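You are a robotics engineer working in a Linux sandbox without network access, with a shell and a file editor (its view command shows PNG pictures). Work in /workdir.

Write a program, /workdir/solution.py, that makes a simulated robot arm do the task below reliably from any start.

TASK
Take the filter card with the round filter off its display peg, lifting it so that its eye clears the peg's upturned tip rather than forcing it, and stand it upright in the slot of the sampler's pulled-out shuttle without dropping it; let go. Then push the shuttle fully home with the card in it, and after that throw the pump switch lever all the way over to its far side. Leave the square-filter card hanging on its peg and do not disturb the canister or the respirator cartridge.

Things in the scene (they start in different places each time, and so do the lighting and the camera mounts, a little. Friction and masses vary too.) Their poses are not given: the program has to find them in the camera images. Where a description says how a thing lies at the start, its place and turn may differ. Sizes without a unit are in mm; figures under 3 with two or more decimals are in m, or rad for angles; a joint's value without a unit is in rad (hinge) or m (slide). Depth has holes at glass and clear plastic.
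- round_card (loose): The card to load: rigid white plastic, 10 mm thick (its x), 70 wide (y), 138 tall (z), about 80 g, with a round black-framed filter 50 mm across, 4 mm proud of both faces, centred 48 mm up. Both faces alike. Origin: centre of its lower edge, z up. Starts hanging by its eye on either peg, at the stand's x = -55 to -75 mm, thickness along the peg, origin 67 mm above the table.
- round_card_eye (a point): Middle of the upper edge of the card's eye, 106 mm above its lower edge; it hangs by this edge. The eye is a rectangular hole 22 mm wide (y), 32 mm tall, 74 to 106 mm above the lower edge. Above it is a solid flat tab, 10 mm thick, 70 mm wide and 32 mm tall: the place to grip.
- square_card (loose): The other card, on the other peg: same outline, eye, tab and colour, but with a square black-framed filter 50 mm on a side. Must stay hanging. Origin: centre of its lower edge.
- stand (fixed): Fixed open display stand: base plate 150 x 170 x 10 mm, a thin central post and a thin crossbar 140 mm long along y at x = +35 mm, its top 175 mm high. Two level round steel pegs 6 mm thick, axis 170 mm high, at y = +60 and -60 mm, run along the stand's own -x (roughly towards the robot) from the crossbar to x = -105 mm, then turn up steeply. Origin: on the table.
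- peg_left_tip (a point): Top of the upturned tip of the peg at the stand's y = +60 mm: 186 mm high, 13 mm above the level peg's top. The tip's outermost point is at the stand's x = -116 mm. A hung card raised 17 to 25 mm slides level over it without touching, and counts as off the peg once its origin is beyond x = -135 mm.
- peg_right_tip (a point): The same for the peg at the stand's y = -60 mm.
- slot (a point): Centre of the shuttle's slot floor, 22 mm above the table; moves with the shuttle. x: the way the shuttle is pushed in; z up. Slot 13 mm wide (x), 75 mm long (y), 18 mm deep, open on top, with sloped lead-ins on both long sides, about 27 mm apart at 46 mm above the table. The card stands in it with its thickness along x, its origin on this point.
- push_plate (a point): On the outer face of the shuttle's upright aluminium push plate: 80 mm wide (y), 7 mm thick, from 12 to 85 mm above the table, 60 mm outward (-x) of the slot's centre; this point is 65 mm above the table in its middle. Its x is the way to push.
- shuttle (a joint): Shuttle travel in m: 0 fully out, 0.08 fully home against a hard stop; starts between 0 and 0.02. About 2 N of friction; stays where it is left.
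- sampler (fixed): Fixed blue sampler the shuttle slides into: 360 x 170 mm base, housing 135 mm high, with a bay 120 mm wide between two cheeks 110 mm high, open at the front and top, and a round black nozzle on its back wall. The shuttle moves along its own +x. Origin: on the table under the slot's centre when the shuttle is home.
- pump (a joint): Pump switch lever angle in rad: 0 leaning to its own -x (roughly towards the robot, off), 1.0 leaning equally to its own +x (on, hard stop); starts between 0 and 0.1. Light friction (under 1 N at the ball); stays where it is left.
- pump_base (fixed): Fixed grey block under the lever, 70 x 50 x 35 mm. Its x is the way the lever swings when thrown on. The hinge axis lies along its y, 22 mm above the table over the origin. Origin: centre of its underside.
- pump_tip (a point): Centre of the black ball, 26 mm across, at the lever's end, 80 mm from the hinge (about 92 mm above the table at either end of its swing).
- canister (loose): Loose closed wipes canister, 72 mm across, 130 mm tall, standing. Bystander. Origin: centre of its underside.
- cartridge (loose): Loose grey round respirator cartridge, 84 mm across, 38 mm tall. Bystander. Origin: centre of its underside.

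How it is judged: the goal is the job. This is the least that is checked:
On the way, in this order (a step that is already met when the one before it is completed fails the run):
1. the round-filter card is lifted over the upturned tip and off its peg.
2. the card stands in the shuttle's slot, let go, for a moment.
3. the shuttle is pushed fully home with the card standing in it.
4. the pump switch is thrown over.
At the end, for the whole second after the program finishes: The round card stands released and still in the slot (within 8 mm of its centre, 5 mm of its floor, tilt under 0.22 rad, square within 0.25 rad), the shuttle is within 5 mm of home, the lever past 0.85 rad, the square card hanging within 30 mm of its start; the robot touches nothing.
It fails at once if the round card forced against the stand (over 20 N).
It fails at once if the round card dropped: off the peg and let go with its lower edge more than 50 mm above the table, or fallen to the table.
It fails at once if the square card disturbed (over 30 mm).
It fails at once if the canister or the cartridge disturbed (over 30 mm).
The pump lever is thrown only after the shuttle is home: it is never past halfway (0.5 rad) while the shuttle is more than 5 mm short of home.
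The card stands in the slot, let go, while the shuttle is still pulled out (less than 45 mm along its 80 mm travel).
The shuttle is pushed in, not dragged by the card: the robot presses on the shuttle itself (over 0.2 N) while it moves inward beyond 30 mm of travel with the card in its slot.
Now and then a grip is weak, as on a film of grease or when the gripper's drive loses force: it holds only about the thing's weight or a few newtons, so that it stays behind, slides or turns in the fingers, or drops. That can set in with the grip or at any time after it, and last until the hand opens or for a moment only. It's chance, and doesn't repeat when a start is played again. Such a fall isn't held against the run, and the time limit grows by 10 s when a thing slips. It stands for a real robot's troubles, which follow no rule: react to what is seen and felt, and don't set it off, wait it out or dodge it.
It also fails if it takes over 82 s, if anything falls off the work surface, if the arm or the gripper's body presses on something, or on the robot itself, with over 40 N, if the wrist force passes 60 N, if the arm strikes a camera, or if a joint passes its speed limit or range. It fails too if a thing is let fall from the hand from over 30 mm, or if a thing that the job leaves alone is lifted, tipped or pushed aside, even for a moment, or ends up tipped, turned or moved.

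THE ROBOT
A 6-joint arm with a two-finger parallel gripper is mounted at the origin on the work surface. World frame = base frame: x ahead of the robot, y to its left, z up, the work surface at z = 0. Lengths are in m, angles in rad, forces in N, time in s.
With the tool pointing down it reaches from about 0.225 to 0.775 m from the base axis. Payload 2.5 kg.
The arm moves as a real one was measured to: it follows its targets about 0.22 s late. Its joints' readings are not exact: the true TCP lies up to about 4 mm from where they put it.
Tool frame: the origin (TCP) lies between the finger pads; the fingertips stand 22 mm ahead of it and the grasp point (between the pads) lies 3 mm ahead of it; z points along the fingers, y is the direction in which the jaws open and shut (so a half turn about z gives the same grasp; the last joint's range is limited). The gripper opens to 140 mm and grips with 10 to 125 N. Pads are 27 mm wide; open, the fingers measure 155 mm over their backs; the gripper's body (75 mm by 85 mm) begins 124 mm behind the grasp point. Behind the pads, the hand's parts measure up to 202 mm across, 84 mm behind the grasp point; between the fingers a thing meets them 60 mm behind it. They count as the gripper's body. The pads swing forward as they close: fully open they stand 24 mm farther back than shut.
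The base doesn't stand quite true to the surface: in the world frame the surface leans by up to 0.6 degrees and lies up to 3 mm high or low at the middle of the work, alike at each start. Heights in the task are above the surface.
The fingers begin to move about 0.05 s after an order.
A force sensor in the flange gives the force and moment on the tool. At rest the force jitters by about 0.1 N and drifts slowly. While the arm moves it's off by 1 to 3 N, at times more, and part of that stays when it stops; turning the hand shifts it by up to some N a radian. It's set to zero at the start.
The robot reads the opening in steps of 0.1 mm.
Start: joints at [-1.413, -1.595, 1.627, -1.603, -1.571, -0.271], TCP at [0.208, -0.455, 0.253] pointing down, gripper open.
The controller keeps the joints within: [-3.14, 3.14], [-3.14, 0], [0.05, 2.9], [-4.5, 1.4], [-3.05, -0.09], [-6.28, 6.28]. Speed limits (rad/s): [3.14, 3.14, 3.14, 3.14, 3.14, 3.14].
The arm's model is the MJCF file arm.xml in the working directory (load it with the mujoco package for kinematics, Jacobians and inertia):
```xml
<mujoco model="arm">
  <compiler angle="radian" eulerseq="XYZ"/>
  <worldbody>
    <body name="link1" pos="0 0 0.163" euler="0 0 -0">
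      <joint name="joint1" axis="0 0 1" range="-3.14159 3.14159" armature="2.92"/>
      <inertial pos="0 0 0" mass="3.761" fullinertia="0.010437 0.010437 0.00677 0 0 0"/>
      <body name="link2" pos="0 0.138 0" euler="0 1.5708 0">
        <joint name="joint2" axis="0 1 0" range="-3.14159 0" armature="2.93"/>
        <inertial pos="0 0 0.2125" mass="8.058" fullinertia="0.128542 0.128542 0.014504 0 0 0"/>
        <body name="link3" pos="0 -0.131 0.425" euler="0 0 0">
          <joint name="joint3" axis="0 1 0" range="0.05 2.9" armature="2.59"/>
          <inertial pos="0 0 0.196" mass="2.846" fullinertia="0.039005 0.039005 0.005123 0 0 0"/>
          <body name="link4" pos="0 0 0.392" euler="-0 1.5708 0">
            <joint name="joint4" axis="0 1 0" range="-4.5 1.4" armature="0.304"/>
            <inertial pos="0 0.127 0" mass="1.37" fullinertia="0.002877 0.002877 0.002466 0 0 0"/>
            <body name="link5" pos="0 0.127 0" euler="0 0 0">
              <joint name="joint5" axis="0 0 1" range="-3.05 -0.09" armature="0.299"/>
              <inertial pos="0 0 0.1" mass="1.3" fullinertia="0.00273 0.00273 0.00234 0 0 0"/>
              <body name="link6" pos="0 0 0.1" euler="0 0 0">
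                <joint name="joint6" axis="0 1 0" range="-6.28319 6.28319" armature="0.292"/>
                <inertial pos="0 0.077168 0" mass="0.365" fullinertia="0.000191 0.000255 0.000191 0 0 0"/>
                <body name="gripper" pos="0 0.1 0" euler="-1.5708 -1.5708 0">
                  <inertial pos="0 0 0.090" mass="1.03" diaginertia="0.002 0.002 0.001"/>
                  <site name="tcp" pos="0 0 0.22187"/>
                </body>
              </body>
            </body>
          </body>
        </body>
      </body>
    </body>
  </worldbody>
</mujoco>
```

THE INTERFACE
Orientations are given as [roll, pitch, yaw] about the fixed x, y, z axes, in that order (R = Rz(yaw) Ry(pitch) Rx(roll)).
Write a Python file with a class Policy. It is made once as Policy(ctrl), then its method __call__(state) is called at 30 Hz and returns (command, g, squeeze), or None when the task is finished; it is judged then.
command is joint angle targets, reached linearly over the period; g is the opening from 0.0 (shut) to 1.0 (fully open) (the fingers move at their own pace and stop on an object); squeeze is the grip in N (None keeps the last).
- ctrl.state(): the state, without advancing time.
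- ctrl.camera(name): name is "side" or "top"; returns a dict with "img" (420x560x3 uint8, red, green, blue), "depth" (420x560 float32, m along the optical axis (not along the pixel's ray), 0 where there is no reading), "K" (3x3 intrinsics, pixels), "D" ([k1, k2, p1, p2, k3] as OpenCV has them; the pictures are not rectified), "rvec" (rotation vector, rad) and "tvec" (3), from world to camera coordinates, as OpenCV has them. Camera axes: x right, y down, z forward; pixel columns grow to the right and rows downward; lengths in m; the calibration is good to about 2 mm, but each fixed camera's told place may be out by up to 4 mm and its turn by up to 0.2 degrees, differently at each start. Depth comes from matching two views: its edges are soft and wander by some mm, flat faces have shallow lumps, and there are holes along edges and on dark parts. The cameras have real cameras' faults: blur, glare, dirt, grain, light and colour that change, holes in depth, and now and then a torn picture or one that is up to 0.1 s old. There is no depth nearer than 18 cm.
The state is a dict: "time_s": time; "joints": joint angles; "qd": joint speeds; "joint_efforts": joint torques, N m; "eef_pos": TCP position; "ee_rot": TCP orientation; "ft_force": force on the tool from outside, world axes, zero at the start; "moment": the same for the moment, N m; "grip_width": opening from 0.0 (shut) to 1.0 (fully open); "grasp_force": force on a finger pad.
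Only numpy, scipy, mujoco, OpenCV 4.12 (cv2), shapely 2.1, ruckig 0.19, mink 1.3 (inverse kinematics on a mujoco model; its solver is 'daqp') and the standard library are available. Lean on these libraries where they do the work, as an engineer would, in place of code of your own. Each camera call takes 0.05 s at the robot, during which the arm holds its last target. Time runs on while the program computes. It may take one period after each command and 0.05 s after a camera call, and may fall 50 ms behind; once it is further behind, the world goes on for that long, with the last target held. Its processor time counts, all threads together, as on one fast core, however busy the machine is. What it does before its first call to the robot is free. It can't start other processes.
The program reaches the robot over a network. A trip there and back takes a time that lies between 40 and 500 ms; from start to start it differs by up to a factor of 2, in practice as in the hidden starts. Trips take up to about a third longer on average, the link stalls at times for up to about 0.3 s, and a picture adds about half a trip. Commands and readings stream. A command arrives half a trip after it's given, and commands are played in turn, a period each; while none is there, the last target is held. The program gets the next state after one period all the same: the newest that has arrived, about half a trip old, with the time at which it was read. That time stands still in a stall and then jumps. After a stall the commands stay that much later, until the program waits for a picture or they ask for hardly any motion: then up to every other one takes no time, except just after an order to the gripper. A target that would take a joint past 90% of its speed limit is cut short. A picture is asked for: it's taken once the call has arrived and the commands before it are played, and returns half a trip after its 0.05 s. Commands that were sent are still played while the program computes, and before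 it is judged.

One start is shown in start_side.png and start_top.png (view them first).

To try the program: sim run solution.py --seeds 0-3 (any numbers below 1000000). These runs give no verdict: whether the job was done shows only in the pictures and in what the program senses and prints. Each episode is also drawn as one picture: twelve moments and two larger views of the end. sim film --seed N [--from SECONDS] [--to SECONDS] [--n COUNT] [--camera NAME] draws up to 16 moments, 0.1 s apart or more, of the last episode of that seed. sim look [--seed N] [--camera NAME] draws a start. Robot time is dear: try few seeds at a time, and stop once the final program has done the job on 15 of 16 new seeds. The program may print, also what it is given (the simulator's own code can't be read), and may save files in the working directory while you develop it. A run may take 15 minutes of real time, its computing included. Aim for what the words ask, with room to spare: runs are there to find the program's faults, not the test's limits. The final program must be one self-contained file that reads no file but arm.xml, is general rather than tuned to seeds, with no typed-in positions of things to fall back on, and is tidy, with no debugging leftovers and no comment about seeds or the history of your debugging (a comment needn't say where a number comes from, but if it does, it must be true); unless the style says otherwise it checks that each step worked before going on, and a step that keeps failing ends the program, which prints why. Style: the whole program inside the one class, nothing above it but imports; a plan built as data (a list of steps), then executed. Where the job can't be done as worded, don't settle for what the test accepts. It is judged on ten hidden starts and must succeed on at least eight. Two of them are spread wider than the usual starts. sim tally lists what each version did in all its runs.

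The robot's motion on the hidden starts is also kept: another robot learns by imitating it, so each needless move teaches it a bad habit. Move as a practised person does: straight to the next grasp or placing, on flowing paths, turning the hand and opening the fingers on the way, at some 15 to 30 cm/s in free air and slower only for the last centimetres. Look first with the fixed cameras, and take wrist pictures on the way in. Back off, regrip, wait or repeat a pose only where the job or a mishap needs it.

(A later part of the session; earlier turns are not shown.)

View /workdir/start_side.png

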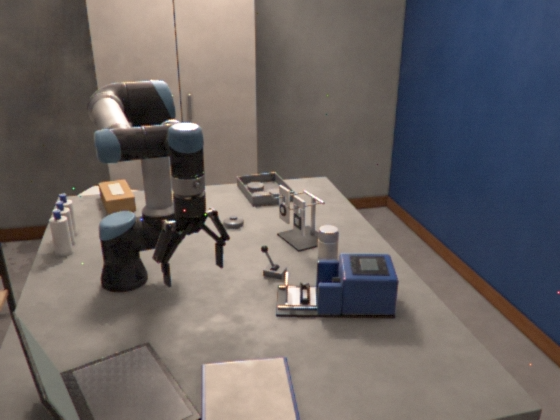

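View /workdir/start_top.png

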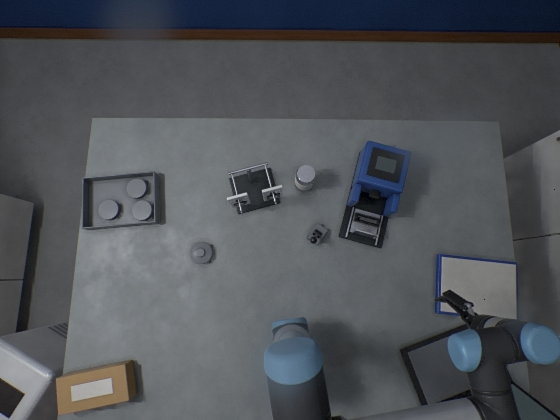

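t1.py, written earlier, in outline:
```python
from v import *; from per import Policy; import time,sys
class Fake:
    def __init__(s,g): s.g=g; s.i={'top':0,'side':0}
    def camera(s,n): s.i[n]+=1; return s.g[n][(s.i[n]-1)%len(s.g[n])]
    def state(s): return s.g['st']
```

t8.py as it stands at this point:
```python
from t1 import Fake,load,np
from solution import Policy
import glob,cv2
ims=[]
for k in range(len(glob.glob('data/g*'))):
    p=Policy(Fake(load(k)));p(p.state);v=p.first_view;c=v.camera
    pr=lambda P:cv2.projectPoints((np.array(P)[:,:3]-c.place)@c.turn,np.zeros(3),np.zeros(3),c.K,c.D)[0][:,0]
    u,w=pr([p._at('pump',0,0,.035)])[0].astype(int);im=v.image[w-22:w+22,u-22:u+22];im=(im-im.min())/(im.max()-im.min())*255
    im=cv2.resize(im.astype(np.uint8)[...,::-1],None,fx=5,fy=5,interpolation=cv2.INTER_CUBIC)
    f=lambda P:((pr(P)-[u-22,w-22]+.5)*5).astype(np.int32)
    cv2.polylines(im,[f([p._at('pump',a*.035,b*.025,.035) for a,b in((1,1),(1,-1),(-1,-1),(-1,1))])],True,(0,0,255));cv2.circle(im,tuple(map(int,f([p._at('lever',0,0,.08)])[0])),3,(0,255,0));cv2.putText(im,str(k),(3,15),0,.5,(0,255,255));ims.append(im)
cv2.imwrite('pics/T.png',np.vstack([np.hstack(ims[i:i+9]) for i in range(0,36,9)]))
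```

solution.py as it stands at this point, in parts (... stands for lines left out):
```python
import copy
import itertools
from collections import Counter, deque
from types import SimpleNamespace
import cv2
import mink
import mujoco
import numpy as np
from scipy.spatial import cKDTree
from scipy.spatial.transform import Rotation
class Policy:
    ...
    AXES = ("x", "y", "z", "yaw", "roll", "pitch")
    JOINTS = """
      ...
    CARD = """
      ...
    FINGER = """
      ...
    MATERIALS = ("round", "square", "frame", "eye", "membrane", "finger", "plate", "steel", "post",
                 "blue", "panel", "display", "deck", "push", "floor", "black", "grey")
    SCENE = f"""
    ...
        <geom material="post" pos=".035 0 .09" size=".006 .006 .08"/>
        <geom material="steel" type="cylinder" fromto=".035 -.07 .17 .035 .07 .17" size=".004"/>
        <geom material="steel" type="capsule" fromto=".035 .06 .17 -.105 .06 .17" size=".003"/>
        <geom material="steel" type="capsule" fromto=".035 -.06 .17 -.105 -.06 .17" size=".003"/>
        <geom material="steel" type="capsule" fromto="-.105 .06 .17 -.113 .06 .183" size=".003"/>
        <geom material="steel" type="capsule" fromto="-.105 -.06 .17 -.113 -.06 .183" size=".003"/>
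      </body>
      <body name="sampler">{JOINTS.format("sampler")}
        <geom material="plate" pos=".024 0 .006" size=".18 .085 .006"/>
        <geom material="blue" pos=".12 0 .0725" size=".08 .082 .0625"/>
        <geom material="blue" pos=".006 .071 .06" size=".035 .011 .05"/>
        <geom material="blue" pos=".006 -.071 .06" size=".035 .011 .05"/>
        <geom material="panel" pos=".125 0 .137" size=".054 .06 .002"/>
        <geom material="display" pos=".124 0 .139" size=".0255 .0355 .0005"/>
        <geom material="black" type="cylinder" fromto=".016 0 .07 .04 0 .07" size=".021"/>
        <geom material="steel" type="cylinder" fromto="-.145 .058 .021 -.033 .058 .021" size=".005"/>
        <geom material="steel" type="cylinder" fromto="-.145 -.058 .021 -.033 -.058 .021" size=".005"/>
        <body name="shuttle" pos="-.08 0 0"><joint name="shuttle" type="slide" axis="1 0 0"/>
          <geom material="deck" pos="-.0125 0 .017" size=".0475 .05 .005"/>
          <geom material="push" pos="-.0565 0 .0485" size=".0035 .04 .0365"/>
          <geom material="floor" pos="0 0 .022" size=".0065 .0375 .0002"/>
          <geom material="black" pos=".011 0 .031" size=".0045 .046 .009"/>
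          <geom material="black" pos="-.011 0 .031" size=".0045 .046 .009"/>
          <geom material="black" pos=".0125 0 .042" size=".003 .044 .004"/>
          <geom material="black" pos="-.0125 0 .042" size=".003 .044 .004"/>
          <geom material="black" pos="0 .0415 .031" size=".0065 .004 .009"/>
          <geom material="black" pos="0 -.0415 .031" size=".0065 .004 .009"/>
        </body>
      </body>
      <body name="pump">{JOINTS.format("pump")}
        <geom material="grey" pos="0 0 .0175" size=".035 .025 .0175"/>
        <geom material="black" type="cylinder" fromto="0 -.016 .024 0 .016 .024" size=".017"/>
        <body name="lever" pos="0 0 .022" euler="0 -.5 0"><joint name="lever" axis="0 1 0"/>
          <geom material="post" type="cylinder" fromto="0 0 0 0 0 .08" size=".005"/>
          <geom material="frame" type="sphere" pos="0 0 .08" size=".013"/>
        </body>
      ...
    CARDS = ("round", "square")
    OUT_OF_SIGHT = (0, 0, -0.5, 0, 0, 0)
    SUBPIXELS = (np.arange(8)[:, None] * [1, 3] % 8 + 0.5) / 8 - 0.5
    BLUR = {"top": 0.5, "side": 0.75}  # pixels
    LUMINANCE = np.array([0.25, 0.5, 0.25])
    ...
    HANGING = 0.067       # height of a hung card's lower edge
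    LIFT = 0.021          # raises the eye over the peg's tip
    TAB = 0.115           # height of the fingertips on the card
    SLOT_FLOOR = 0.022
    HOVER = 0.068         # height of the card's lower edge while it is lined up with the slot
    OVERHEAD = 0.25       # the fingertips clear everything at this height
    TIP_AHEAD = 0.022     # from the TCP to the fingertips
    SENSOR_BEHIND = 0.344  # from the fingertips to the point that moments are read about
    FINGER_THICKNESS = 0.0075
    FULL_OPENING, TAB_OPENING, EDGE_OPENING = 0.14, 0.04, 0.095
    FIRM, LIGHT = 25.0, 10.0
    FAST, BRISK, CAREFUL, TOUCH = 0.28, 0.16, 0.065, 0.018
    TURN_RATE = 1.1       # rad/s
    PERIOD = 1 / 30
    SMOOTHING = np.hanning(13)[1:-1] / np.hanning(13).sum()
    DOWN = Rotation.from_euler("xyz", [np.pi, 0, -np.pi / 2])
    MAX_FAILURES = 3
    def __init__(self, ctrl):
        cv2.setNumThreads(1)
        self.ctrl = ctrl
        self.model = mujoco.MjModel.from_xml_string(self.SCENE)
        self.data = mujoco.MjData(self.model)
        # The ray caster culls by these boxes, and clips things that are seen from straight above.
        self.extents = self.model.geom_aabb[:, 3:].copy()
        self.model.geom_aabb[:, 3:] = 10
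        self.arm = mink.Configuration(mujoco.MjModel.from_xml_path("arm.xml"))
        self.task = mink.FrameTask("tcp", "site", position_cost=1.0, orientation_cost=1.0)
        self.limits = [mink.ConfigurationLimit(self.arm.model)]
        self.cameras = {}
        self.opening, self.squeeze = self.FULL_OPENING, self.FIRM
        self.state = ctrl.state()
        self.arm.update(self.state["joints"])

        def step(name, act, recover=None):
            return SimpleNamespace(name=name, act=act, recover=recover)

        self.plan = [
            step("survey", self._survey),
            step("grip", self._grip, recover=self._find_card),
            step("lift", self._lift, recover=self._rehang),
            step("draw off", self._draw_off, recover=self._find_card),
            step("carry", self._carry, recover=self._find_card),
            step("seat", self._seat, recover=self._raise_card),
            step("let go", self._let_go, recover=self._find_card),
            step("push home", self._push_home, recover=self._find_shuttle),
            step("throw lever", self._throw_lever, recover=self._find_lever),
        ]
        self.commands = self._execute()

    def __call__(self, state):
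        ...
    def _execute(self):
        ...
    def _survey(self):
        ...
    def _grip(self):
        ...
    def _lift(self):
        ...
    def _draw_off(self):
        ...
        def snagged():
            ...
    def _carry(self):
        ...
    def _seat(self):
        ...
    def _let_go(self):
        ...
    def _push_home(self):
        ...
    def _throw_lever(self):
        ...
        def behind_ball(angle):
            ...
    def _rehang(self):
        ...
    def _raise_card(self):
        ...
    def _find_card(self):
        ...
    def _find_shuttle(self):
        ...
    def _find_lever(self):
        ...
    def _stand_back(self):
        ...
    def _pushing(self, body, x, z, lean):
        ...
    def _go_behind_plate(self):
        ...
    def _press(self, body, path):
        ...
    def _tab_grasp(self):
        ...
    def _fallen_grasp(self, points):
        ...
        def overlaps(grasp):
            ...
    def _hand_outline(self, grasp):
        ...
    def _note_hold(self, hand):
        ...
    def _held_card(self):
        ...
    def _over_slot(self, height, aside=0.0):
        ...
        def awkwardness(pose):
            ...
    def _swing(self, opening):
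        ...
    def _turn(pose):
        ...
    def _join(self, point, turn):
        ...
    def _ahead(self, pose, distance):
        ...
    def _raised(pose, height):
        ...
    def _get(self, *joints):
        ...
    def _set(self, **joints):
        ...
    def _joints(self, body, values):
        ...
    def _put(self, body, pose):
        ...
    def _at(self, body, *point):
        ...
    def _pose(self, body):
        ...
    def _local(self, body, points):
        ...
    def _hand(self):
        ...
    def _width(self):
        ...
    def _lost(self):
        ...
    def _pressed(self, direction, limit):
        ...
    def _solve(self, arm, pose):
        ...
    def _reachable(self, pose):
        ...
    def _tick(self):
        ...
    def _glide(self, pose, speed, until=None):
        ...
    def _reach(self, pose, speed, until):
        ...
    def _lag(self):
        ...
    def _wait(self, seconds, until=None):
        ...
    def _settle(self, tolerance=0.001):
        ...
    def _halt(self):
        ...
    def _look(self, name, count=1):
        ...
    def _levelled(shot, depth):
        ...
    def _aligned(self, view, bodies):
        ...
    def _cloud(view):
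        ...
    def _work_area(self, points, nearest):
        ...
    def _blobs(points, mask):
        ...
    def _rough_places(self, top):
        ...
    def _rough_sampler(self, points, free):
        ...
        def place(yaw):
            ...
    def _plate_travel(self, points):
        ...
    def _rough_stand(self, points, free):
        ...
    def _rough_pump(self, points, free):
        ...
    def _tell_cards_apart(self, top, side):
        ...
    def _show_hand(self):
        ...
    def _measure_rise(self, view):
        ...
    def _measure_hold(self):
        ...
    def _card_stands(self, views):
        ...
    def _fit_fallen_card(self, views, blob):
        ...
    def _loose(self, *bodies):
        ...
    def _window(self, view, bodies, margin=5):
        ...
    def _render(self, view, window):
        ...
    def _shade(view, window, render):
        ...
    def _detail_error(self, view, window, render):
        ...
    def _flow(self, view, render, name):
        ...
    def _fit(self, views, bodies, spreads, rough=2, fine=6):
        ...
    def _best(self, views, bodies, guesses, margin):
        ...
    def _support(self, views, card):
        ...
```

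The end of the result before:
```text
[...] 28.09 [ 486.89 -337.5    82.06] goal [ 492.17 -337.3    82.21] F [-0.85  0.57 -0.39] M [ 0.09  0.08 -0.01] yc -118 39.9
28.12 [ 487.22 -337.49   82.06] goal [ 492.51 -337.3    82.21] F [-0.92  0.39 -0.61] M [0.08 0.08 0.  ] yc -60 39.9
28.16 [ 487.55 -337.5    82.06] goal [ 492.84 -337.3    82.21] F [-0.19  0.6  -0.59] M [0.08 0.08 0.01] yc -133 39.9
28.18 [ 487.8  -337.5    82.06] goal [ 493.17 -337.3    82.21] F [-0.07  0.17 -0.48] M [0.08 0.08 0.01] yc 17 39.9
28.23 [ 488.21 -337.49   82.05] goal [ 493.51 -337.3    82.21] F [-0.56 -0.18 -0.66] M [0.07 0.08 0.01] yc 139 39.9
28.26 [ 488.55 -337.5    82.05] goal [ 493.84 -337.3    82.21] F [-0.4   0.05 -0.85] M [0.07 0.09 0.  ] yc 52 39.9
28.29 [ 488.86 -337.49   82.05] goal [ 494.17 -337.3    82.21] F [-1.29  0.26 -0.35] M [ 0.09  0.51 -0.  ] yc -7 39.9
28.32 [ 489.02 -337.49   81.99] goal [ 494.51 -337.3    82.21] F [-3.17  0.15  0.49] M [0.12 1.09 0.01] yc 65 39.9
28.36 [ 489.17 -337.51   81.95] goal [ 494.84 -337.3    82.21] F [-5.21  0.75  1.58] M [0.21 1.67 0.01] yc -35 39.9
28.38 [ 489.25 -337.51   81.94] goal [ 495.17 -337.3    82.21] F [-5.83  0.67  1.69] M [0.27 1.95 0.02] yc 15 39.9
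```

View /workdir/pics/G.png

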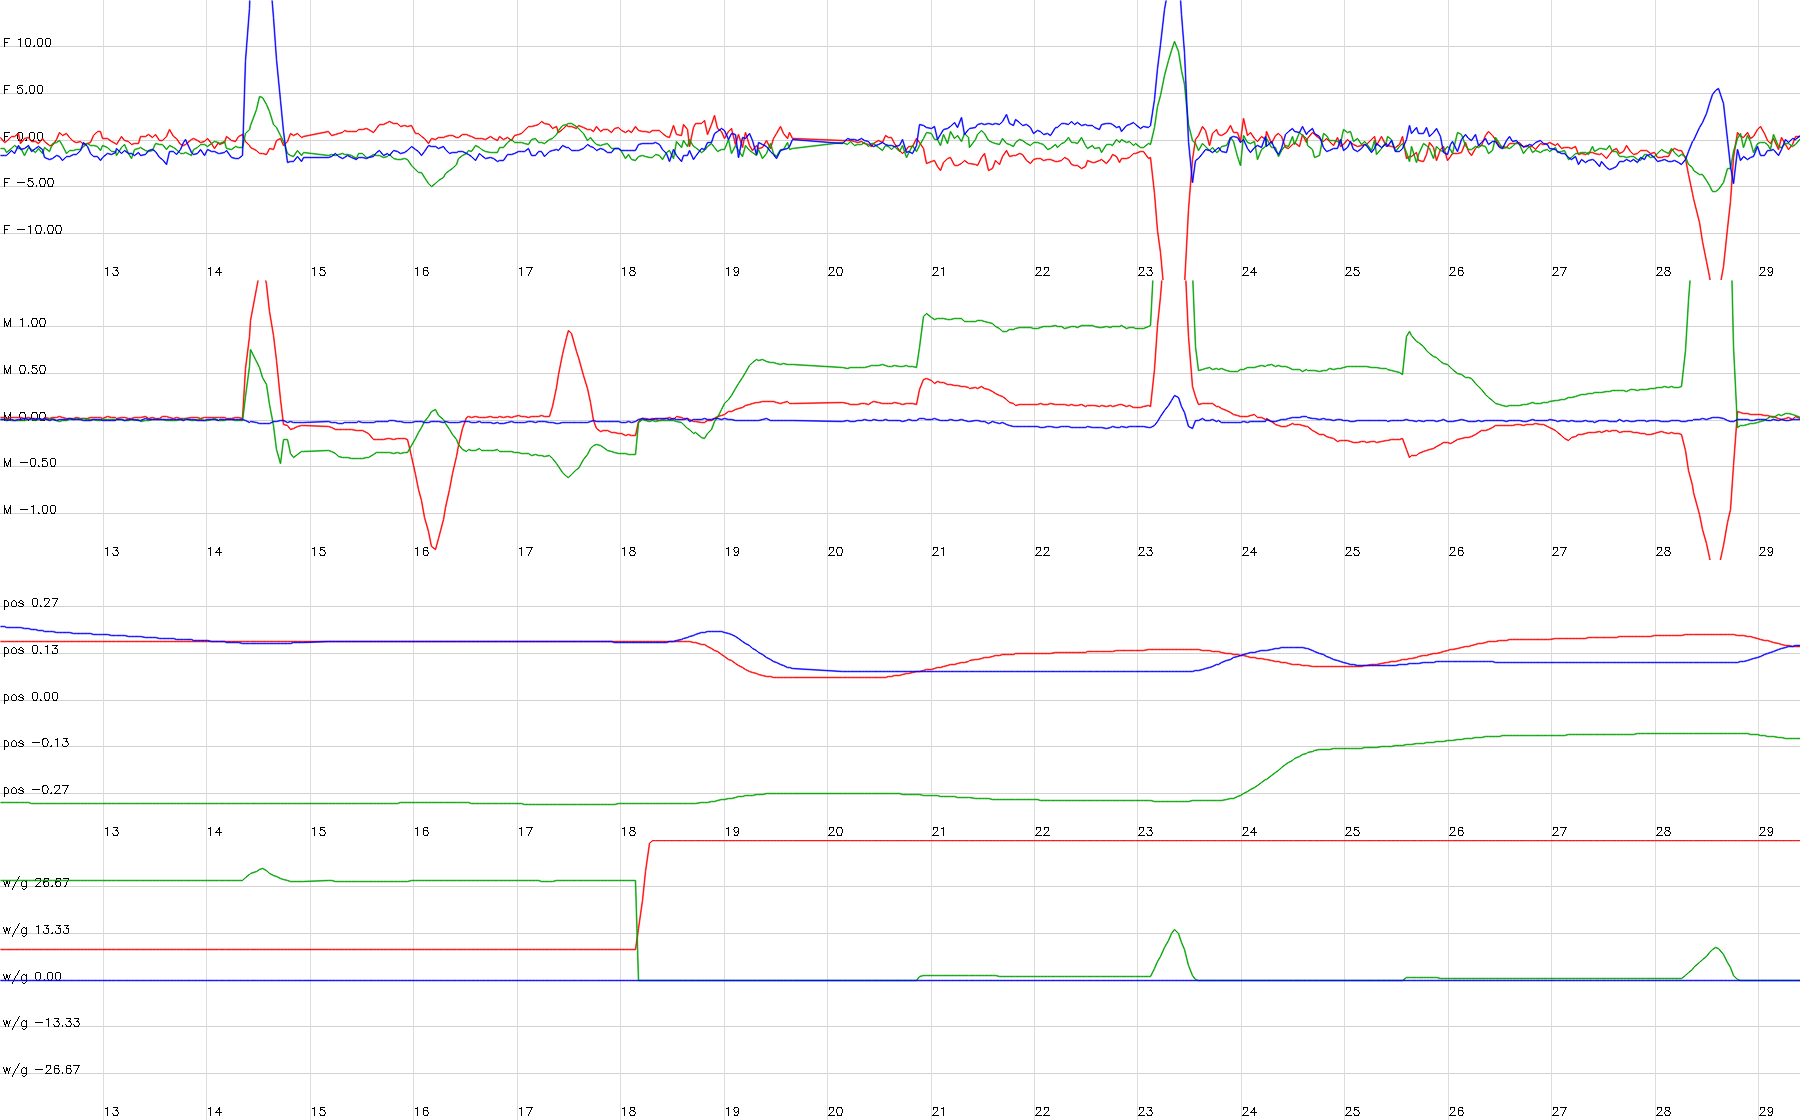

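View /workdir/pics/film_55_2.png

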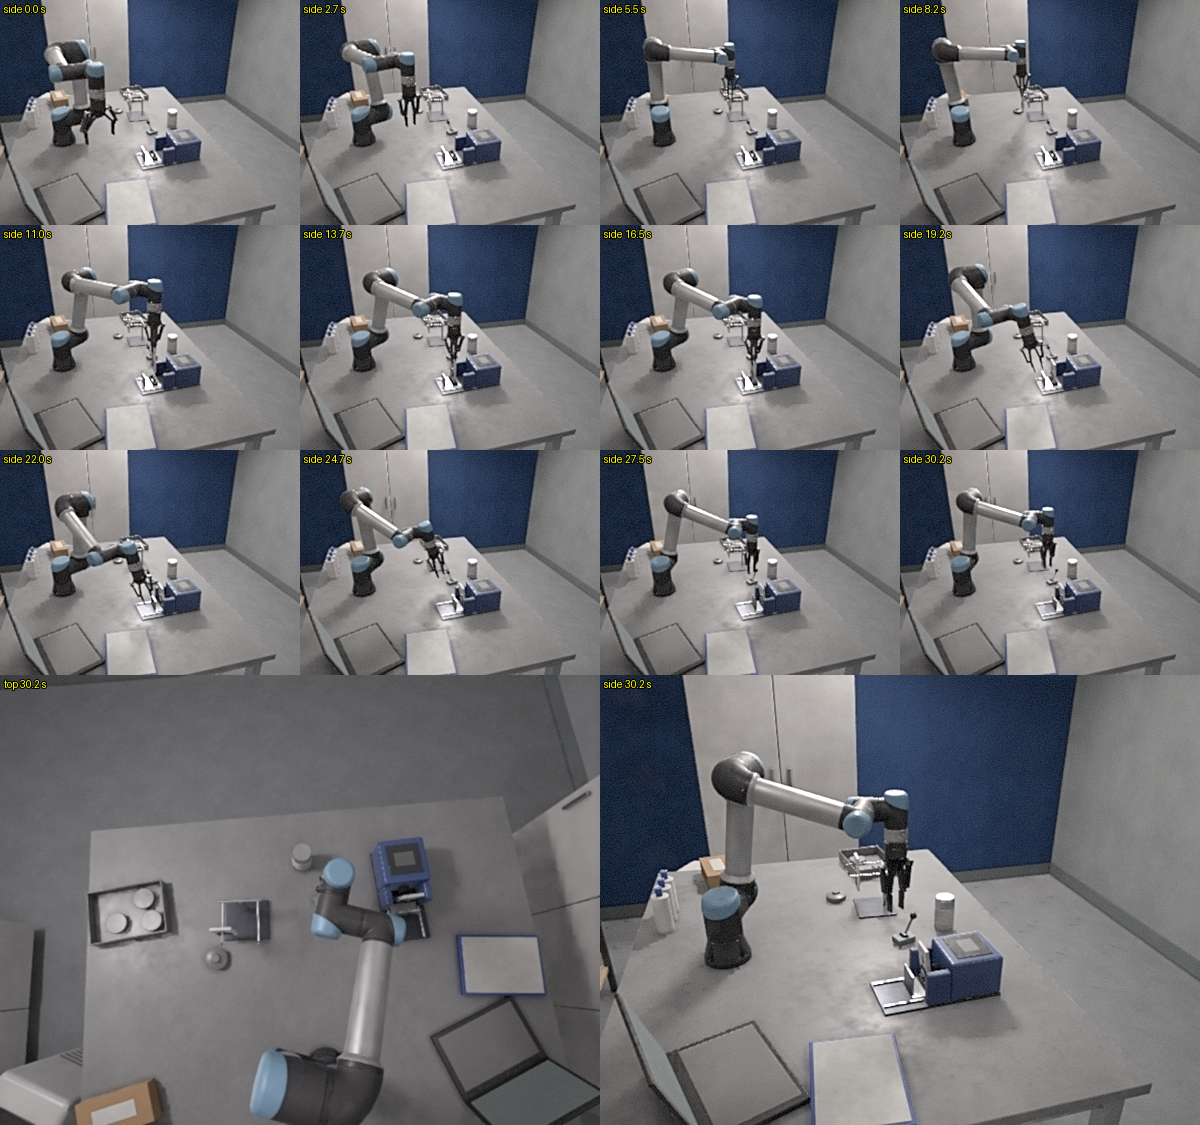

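```bash
cd /workdir; cat > t9.py <<'E'
from t1 import Fake,load,np
import solution,glob,re,sys
from multiprocessing import Pool
P=solution.Policy
groups=dict(base=r'<geom material="plate" pos=".024[^>]*>',blue=r'(?:<geom material="blue"[^>]*>\s*){3}',panel=r'<geom material="panel"[^>]*>\s*<geom material="display"[^>]*>',rails=r'(?:<geom material="steel" type="cylinder" fromto="-.14[^>]*>\s*){2}',deck=r'<geom material="deck"[^>]*>',push=r'<geom material="push"[^>]*>',slot=r'<geom material="floor"[^>]*>\s*(?:<geom material="black" pos[^>]*>\s*){6}')
s=P.SCENE
for g,r in groups.items():
    s,n=re.subn(r,lambda m:f'<body><joint name="g_{g}" type="slide" axis="0 1 0"/>{m.group(0)}</body>',s);assert n==1,g
s=s.replace('<body name="shuttle" pos="-.08 0 0">','<body name="shuttle" pos="-.08 0 0"><inertial pos="0 0 0" mass="1" diaginertia="1 1 1"/>')
s=s.replace('<body name="sampler">','<body name="sampler"><geom pos=".024 0 -.01" size=".18 .085 .001"/><geom pos=".12 0 .13" size=".075 .075 .001"/>')
P.SCENE=s
def go(k):
    p=P(Fake(load(k)));p(p.state);v=p.first_view
    p._fit([v],['sampler'],{f'g_{g}':.01 for g in groups},rough=0,fine=10)
    d=p._local('shuttle',v.camera.place)
    return [d[1]/d[2],*(p._get(*[f'g_{g}' for g in groups])*1e3)]
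if __name__=='__main__':
    R=np.array(Pool(4).map(go,range(36)));print('slope',R[:,0].mean(),R[:,0].std())
    for i,g in enumerate(groups):print(g,R[:,i+1].mean().round(2),R[:,i+1].std().round(2),np.polyfit(R[:,0],R[:,i+1],1))
E
OPENBLAS_NUM_THREADS=1 python t9.py
python - <<'E'
from t1 import Fake,load,np
from solution import Policy
import cv2
rows=[]
for k in (0,3,7,9):
    p=Policy(Fake(load(k)));p(p.state);row=[]
    for v in (p._look('top',4),p._look('side',4)):
        w=p._window(v,['shuttle'],10);m=p._shade(v,w,p._render(v,w));im=v.image[w];lo,hi=im.min(),im.max()
        for a in(im,m):
            c=np.zeros((55,60,3),np.uint8);a=(np.clip((a-lo)/(hi-lo),0,1)**.7*255)[:55,:60];c[:a.shape[0],:a.shape[1]]=a[...,::-1];row.append(c)
    rows.append(np.hstack(row))
cv2.imwrite('pics/T.png',cv2.resize(np.vstack(rows),None,fx=8,fy=8,interpolation=cv2.INTER_CUBIC))
E
```

View /workdir/pics/T.png

```text
slope 0.19278462487335654 0.05275681424645411
base 0.6 1.34 [-3.45  1.26]
blue -0.11 0.34 [ 1.27 -0.36]
panel -0.2 2.94 [-7.39  1.22]
rails -0.21 1.56 [-4.86  0.73]
deck 0.76 2.01 [0.9  0.58]
push -1.01 2.33 [ 7.05 -2.37]
slot -2.91 2.01 [17.07 -6.2 ]
```

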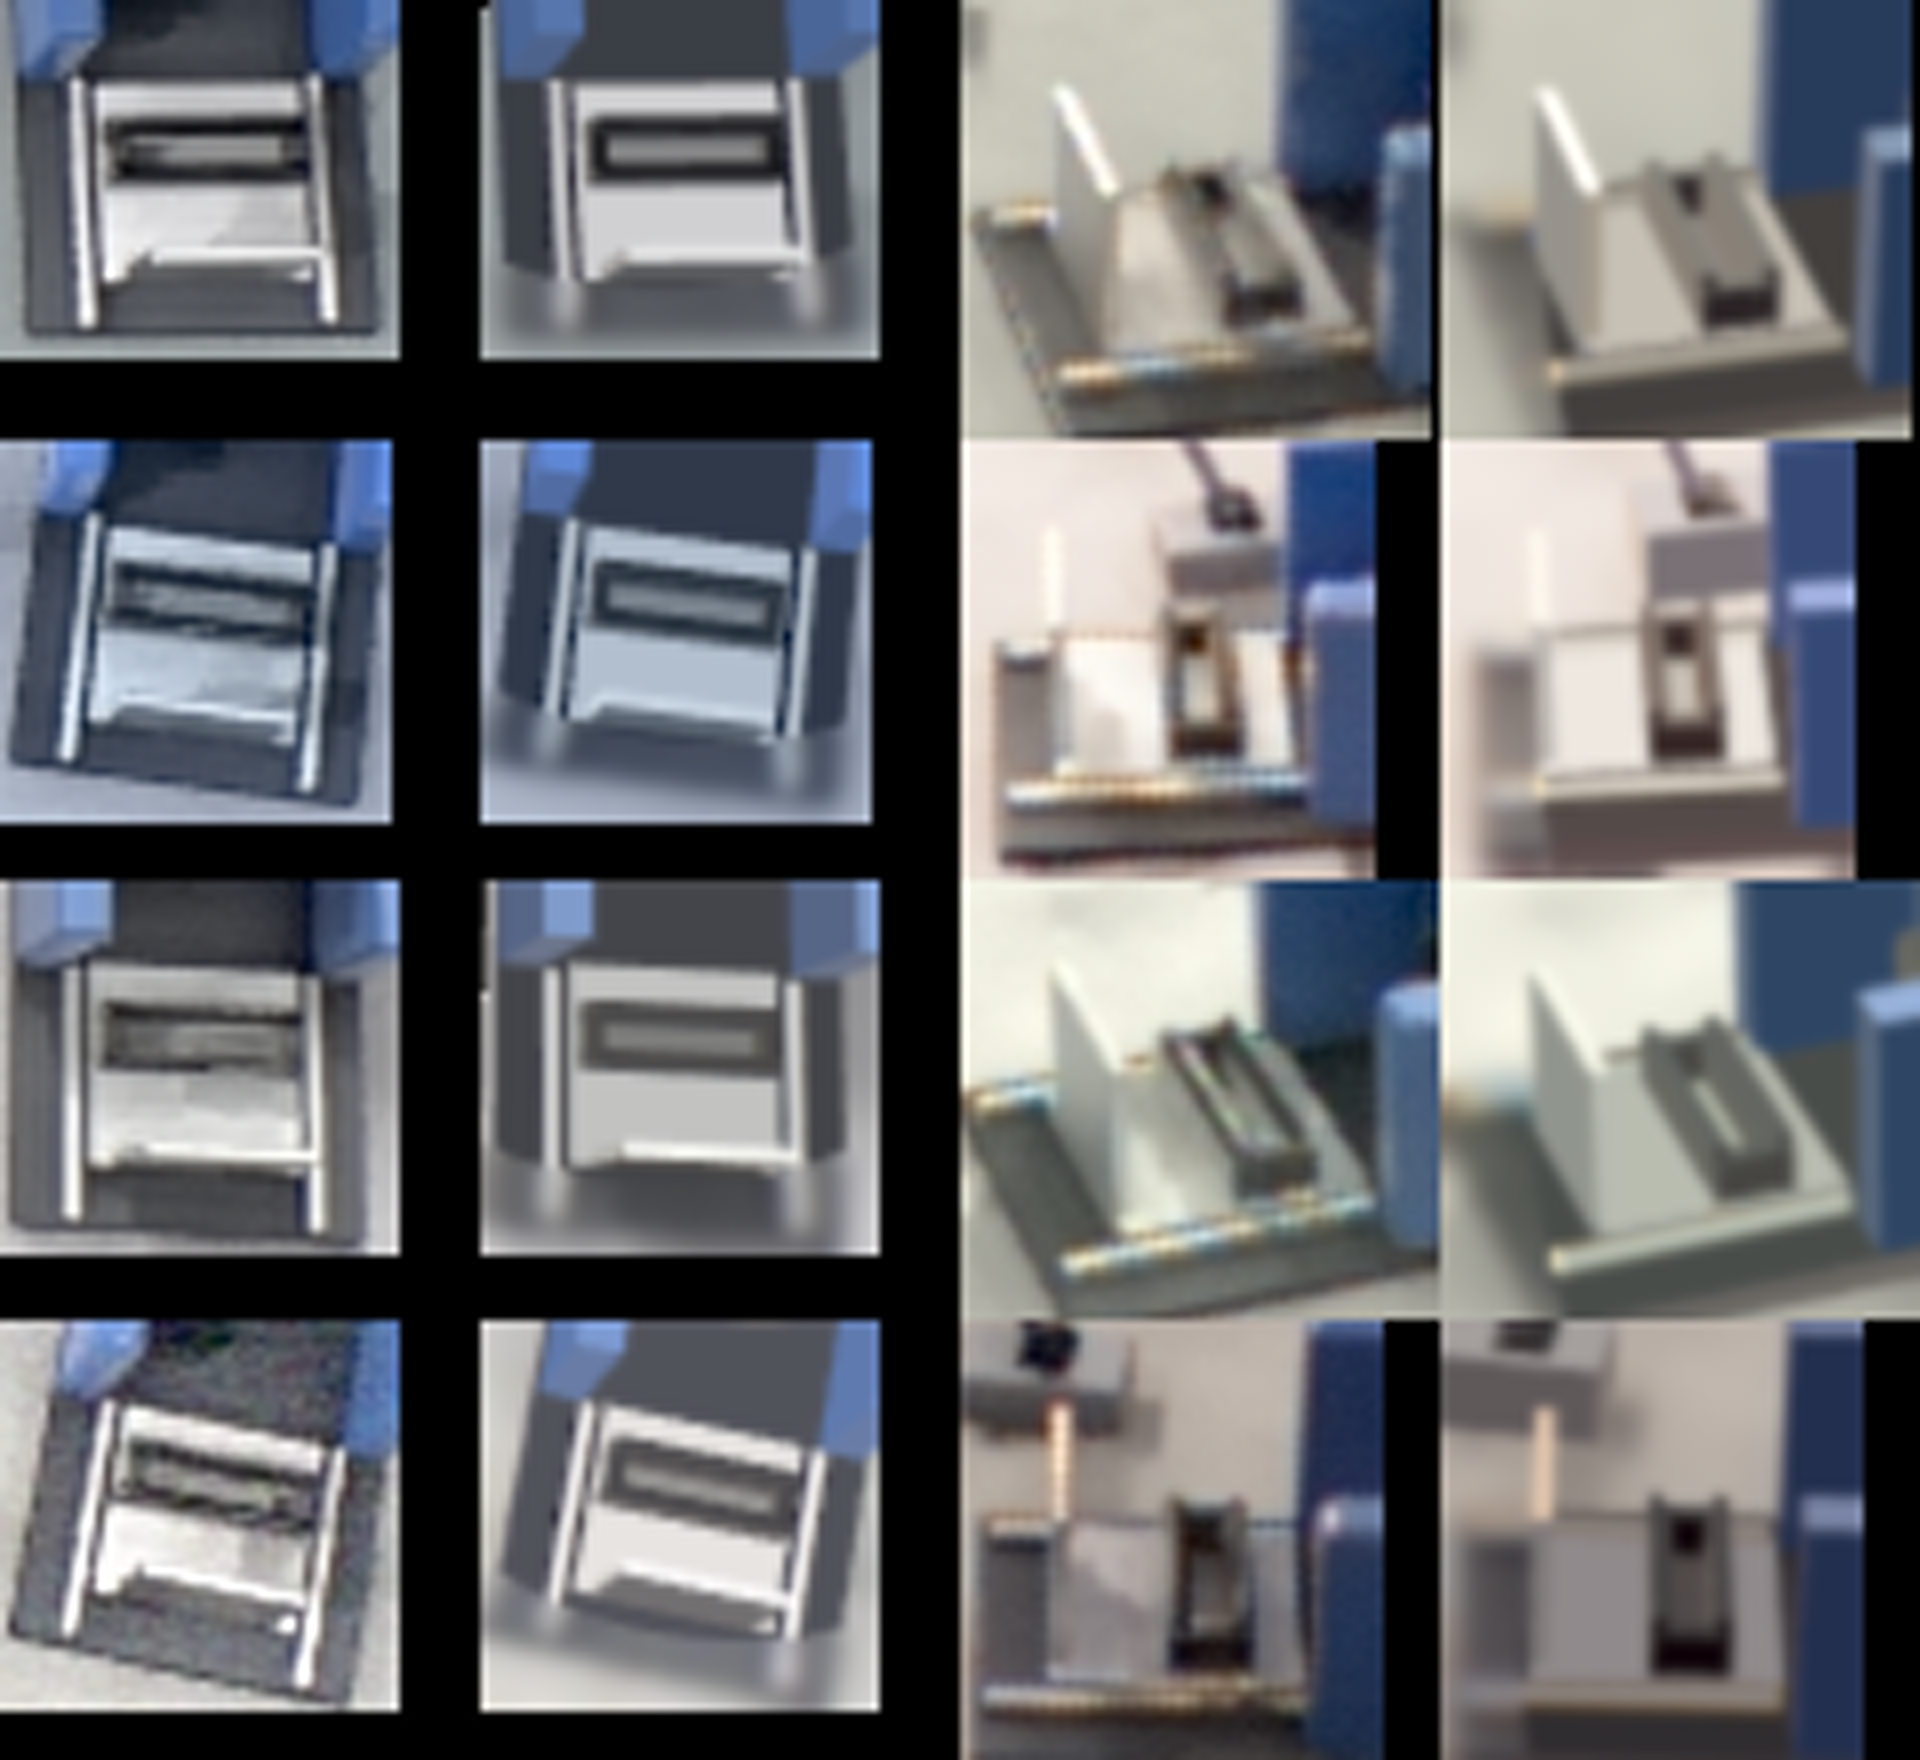

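```bash
cd /workdir; python - <<'E'
s=open('solution.py').read()
s=s.replace('''        # The ray caster culls by these boxes, and clips things that are seen from straight above.
''','''        # The ray caster culls by bounding boxes, and clips the bodies unless these are made roomy.
''').replace('''        self.model.geom_aabb[:, 3:] = 10
''','''        self.model.geom_aabb[:, 3:] = 10
        self.model.bvh_aabb[:, 3:] *= 2
''')
open('solution.py','w').write(s)
E
cat > t10.py <<'E'
from t1 import Fake,load,np
import solution,re,sys,mujoco
from multiprocessing import Pool
Pol=solution.Policy;base=Pol.SCENE
a=base.index('<geom material="plate" pos=".024');b=base.index('<body name="pump">')
T='''<geom material="plate" pos="{bx} 0 {bh/2}" size=".18 .085 {bh/2}"/>
        <geom material="blue" pos="{(h0+h1)/2} 0 {(hz+.01)/2}" size="{(h1-h0)/2} {hw} {(hz-.01)/2}"/>
        <geom material="blue" pos="{(c0+.044)/2} {(ci+cw)/2} {(cz+.01)/2}" size="{(.044-c0)/2} {(cw-ci)/2} {(cz-.01)/2}"/>
        <geom material="blue" pos="{(c0+.044)/2} {-(ci+cw)/2} {(cz+.01)/2}" size="{(.044-c0)/2} {(cw-ci)/2} {(cz-.01)/2}"/>
        <geom material="panel" pos=".125 0 {pz-.003}" size="{pl} {pw} .003"/>
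        <geom material="display" pos="{dx} 0 {pz}" size="{dl} {dw} .0005"/>
        <geom material="black" type="cylinder" fromto="{n0} 0 .07 .045 0 .07" size="{nr}"/>
        <geom material="steel" type="cylinder" fromto="{r0} {ry} {rz} {r1} {ry} {rz}" size="{rr}"/>
        <geom material="steel" type="cylinder" fromto="{r0} {-ry} {rz} {r1} {-ry} {rz}" size="{rr}"/>
        <body name="shuttle" pos="-.08 0 0"><joint name="shuttle" type="slide" axis="1 0 0"/>
          <geom material="deck" pos="{(s1-.06)/2} 0 .017" size="{(s1+.06)/2} {sw} .005"/>
          <geom material="push" pos="-.0565 0 .0485" size=".0035 .04 .0365"/>
          <geom material="floor" pos="0 0 .022" size=".0065 .0375 .0002"/>
          <geom material="black" pos="{(.0065+kx)/2} 0 .031" size="{(kx-.0065)/2} {ky} .009"/>
          <geom material="black" pos="{-(.0065+kx)/2} 0 .031" size="{(kx-.0065)/2} {ky} .009"/>
          <geom material="black" pos="{lx} 0 {lz}" size=".005 {ly} .002" euler="0 -.7 0"/>
          <geom material="black" pos="{-lx} 0 {lz}" size=".005 {ly} .002" euler="0 .7 0"/>
          <geom material="black" pos="0 {(.0375+ey)/2} .031" size=".0065 {(ey-.0375)/2} .009"/>
          <geom material="black" pos="0 {-(.0375+ey)/2} .031" size=".0065 {(ey-.0375)/2} .009"/>
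        </body>
      </body>
      '''
P=dict(bx=.024,bh=.012,h0=.04,h1=.2,hw=.082,hz=.135,c0=-.029,ci=.06,cw=.082,cz=.11,pz=.138,pl=.054,pw=.06,dx=.124,dl=.0255,dw=.0355,n0=.016,nr=.021,r0=-.15,r1=-.033,ry=.058,rz=.018,rr=.005,s1=.035,sw=.05,kx=.015,ky=.046,lx=.0115,lz=.042,ly=.044,ey=.045)
def use(p,P):
    q=p.data.qpos.copy();p.model=mujoco.MjModel.from_xml_string(base[:a]+eval('f"""'+T+' """',{},P)+base[b:]);p.model.geom_aabb[:,3:]=10;p.model.bvh_aabb[:,3:]*=2;p.data=mujoco.MjData(p.model);p.data.qpos[:]=q;p._set()
def work(conn,ks):
    G=[]
    for k in ks:
        p=Pol(Fake(load(k)));p(p.state);G.append([p,p._look('top',4),p._look('side',4)])
    while 1:
        m,P=conn.recv();out=[]
        for g in G:
            p,top,side=g[:3];use(p,P)
            if m=='fit':
                p._fit([top],['sampler'],p._loose('sampler')|{'shuttle':.01},rough=0);side.camera=p._aligned(side,['sampler']);g[3:]=[[p._window(v,['sampler']) for v in(top,side)]]
                out.append([*p._pose('shuttle')[:2]*1e3,np.degrees(p._pose('shuttle')[3]),p._get('shuttle')[0]*1e3,*(side.camera.place-p.stand_camera.place)*1e3])
            else:
                out.append(sum(np.log1p(((p._shade(v,w,p._render(v,w))-v.image[w])/(v.image[w].std()*.25))**2).sum() for v,w in zip((top,side),g[3])))
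        conn.send(out)
if __name__=='__main__':
    from multiprocessing import Pipe,Process
    C=[]
    for i in range(4):
        c,d=Pipe();Process(target=work,args=(d,range(i,36,4)),daemon=True).start();C.append(c)
    def ask(m,P):
        for c in C:c.send((m,P))
        return np.array([x for c in C for x in c.recv()])
    R0=ask('fit',P)
    for sweep in range(6):
        for n in P:
            h=.001;f=[ask('c',{**P,n:P[n]+d*h}).sum() for d in(-1,0,1)]
            cur=f[0]+f[2]-2*f[1];P[n]+=h*np.clip((f[0]-f[2])/2/cur if cur>0 else 2*np.sign(f[0]-f[2]),-2,2)
        R=ask('fit',P);print({n:round(float(v)*1e3,1) for n,v in P.items()},'\n shift',(R-R0).mean(0)[:3],'travel',R[:,3].min(),R[:,3].max(),'side',R[:,4:].mean(0),R[:,4:].std(0),flush=True)
E
time OPENBLAS_NUM_THREADS=1 python t10.py
```

```text
{'bx': 24.5, 'bh': 10.9, 'h0': 40.5, 'h1': 200.0, 'hw': 81.7, 'hz': 133.0, 'c0': -29.0, 'ci': 62.0, 'cw': 81.8, 'cz': 109.7, 'pz': 140.0, 'pl': 54.3, 'pw': 59.0, 'dx': 124.1, 'dl': 25.5, 'dw': 35.6, 'n0': 14.1, 'nr': 21.6, 'r0': -152.0, 'r1': -32.8, 'ry': 58.0, 'rz': 19.6, 'rr': 4.3, 's1': 35.2, 'sw': 50.4, 'kx': 15.3, 'ky': 47.0, 'lx': 10.8, 'lz': 40.9, 'ly': 44.9, 'ey': 44.8} 
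 shift [ 0.11 -0.11 -0.03] travel -0.9079697873672304 17.599730671579966 side [-0.48  0.33  0.25] [1.74 3.52 1.79]
{'bx': 24.5, 'bh': 10.6, 'h0': 40.8, 'h1': 200.5, 'hw': 81.6, 'hz': 132.1, 'c0': -29.0, 'ci': 62.8, 'cw': 81.7, 'cz': 109.2, 'pz': 139.6, 'pl': 54.3, 'pw': 59.1, 'dx': 124.3, 'dl': 25.5, 'dw': 35.6, 'n0': 14.4, 'nr': 21.7, 'r0': -151.8, 'r1': -33.0, 'ry': 58.0, 'rz': 17.6, 'rr': 4.5, 's1': 35.0, 'sw': 50.5, 'kx': 15.2, 'ky': 47.0, 'lx': 10.9, 'lz': 40.2, 'ly': 45.1, 'ey': 44.9} 
 shift [ 0.17 -0.19 -0.05] travel -0.799557406861497 17.75871937871145 side [-0.39  0.1  -0.14] [1.75 3.58 1.8 ]
{'bx': 24.6, 'bh': 9.8, 'h0': 41.0, 'h1': 200.7, 'hw': 81.7, 'hz': 131.7, 'c0': -28.9, 'ci': 63.0, 'cw': 81.8, 'cz': 108.7, 'pz': 139.2, 'pl': 54.4, 'pw': 59.2, 'dx': 124.4, 'dl': 25.5, 'dw': 35.6, 'n0': 14.9, 'nr': 21.5, 'r0': -151.4, 'r1': -32.5, 'ry': 58.0, 'rz': 17.9, 'rr': 4.5, 's1': 35.0, 'sw': 50.5, 'kx': 15.3, 'ky': 47.0, 'lx': 10.9, 'lz': 39.7, 'ly': 44.7, 'ey': 45.0} 
 shift [ 0.22 -0.27 -0.05] travel -0.7197294892476948 17.817899146864004 side [-0.32 -0.05 -0.44] [1.76 3.59 1.8 ]
{'bx': 24.7, 'bh': 9.8, 'h0': 41.2, 'h1': 200.9, 'hw': 81.7, 'hz': 131.4, 'c0': -28.8, 'ci': 63.0, 'cw': 81.8, 'cz': 108.4, 'pz': 138.9, 'pl': 54.4, 'pw': 59.2, 'dx': 124.5, 'dl': 25.5, 'dw': 35.6, 'n0': 15.1, 'nr': 21.5, 'r0': -151.6, 'r1': -32.7, 'ry': 58.0, 'rz': 17.1, 'rr': 4.6, 's1': 34.9, 'sw': 50.5, 'kx': 15.3, 'ky': 47.1, 'lx': 10.9, 'lz': 39.4, 'ly': 44.6, 'ey': 45.0} 
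 shift [ 0.24 -0.32 -0.06] travel -0.6753221732479484 17.907916189804954 side [-0.25 -0.1  -0.65] [1.76 3.63 1.81]
{'bx': 24.8, 'bh': 9.3, 'h0': 41.3, 'h1': 201.0, 'hw': 81.8, 'hz': 131.2, 'c0': -28.7, 'ci': 63.0, 'cw': 81.9, 'cz': 108.2, 'pz': 138.7, 'pl': 54.4, 'pw': 59.2, 'dx': 124.6, 'dl': 25.5, 'dw': 35.6, 'n0': 15.1, 'nr': 21.5, 'r0': -151.3, 'r1': -32.5, 'ry': 58.1, 'rz': 17.3, 'rr': 4.5, 's1': 34.9, 'sw': 50.5, 'kx': 15.3, 'ky': 47.1, 'lx': 11.0, 'lz': 39.2, 'ly': 44.2, 'ey': 45.0} 
 shift [ 0.26 -0.36 -0.06] travel -0.6141056736213312 17.95960732613026 side [-0.19 -0.13 -0.83] [1.75 3.61 1.8 ]
{'bx': 24.8, 'bh': 9.4, 'h0': 41.4, 'h1': 201.0, 'hw': 81.8, 'hz': 131.0, 'c0': -28.6, 'ci': 63.0, 'cw': 81.9, 'cz': 108.0, 'pz': 138.6, 'pl': 54.4, 'pw': 59.2, 'dx': 124.7, 'dl': 25.5, 'dw': 35.6, 'n0': 15.2, 'nr': 21.5, 'r0': -151.5, 'r1': -32.5, 'ry': 58.1, 'rz': 15.4, 'rr': 4.7, 's1': 34.9, 'sw': 50.5, 'kx': 15.3, 'ky': 47.2, 'lx': 11.0, 'lz': 39.1, 'ly': 44.1, 'ey': 45.0} 
 shift [ 0.26 -0.4  -0.06] travel -0.5716903716217384 17.975738232356942 side [-0.15 -0.21 -0.93] [1.75 3.62 1.81]

real	6m35.492s
user	25m36.949s
sys	0m4.104s
```

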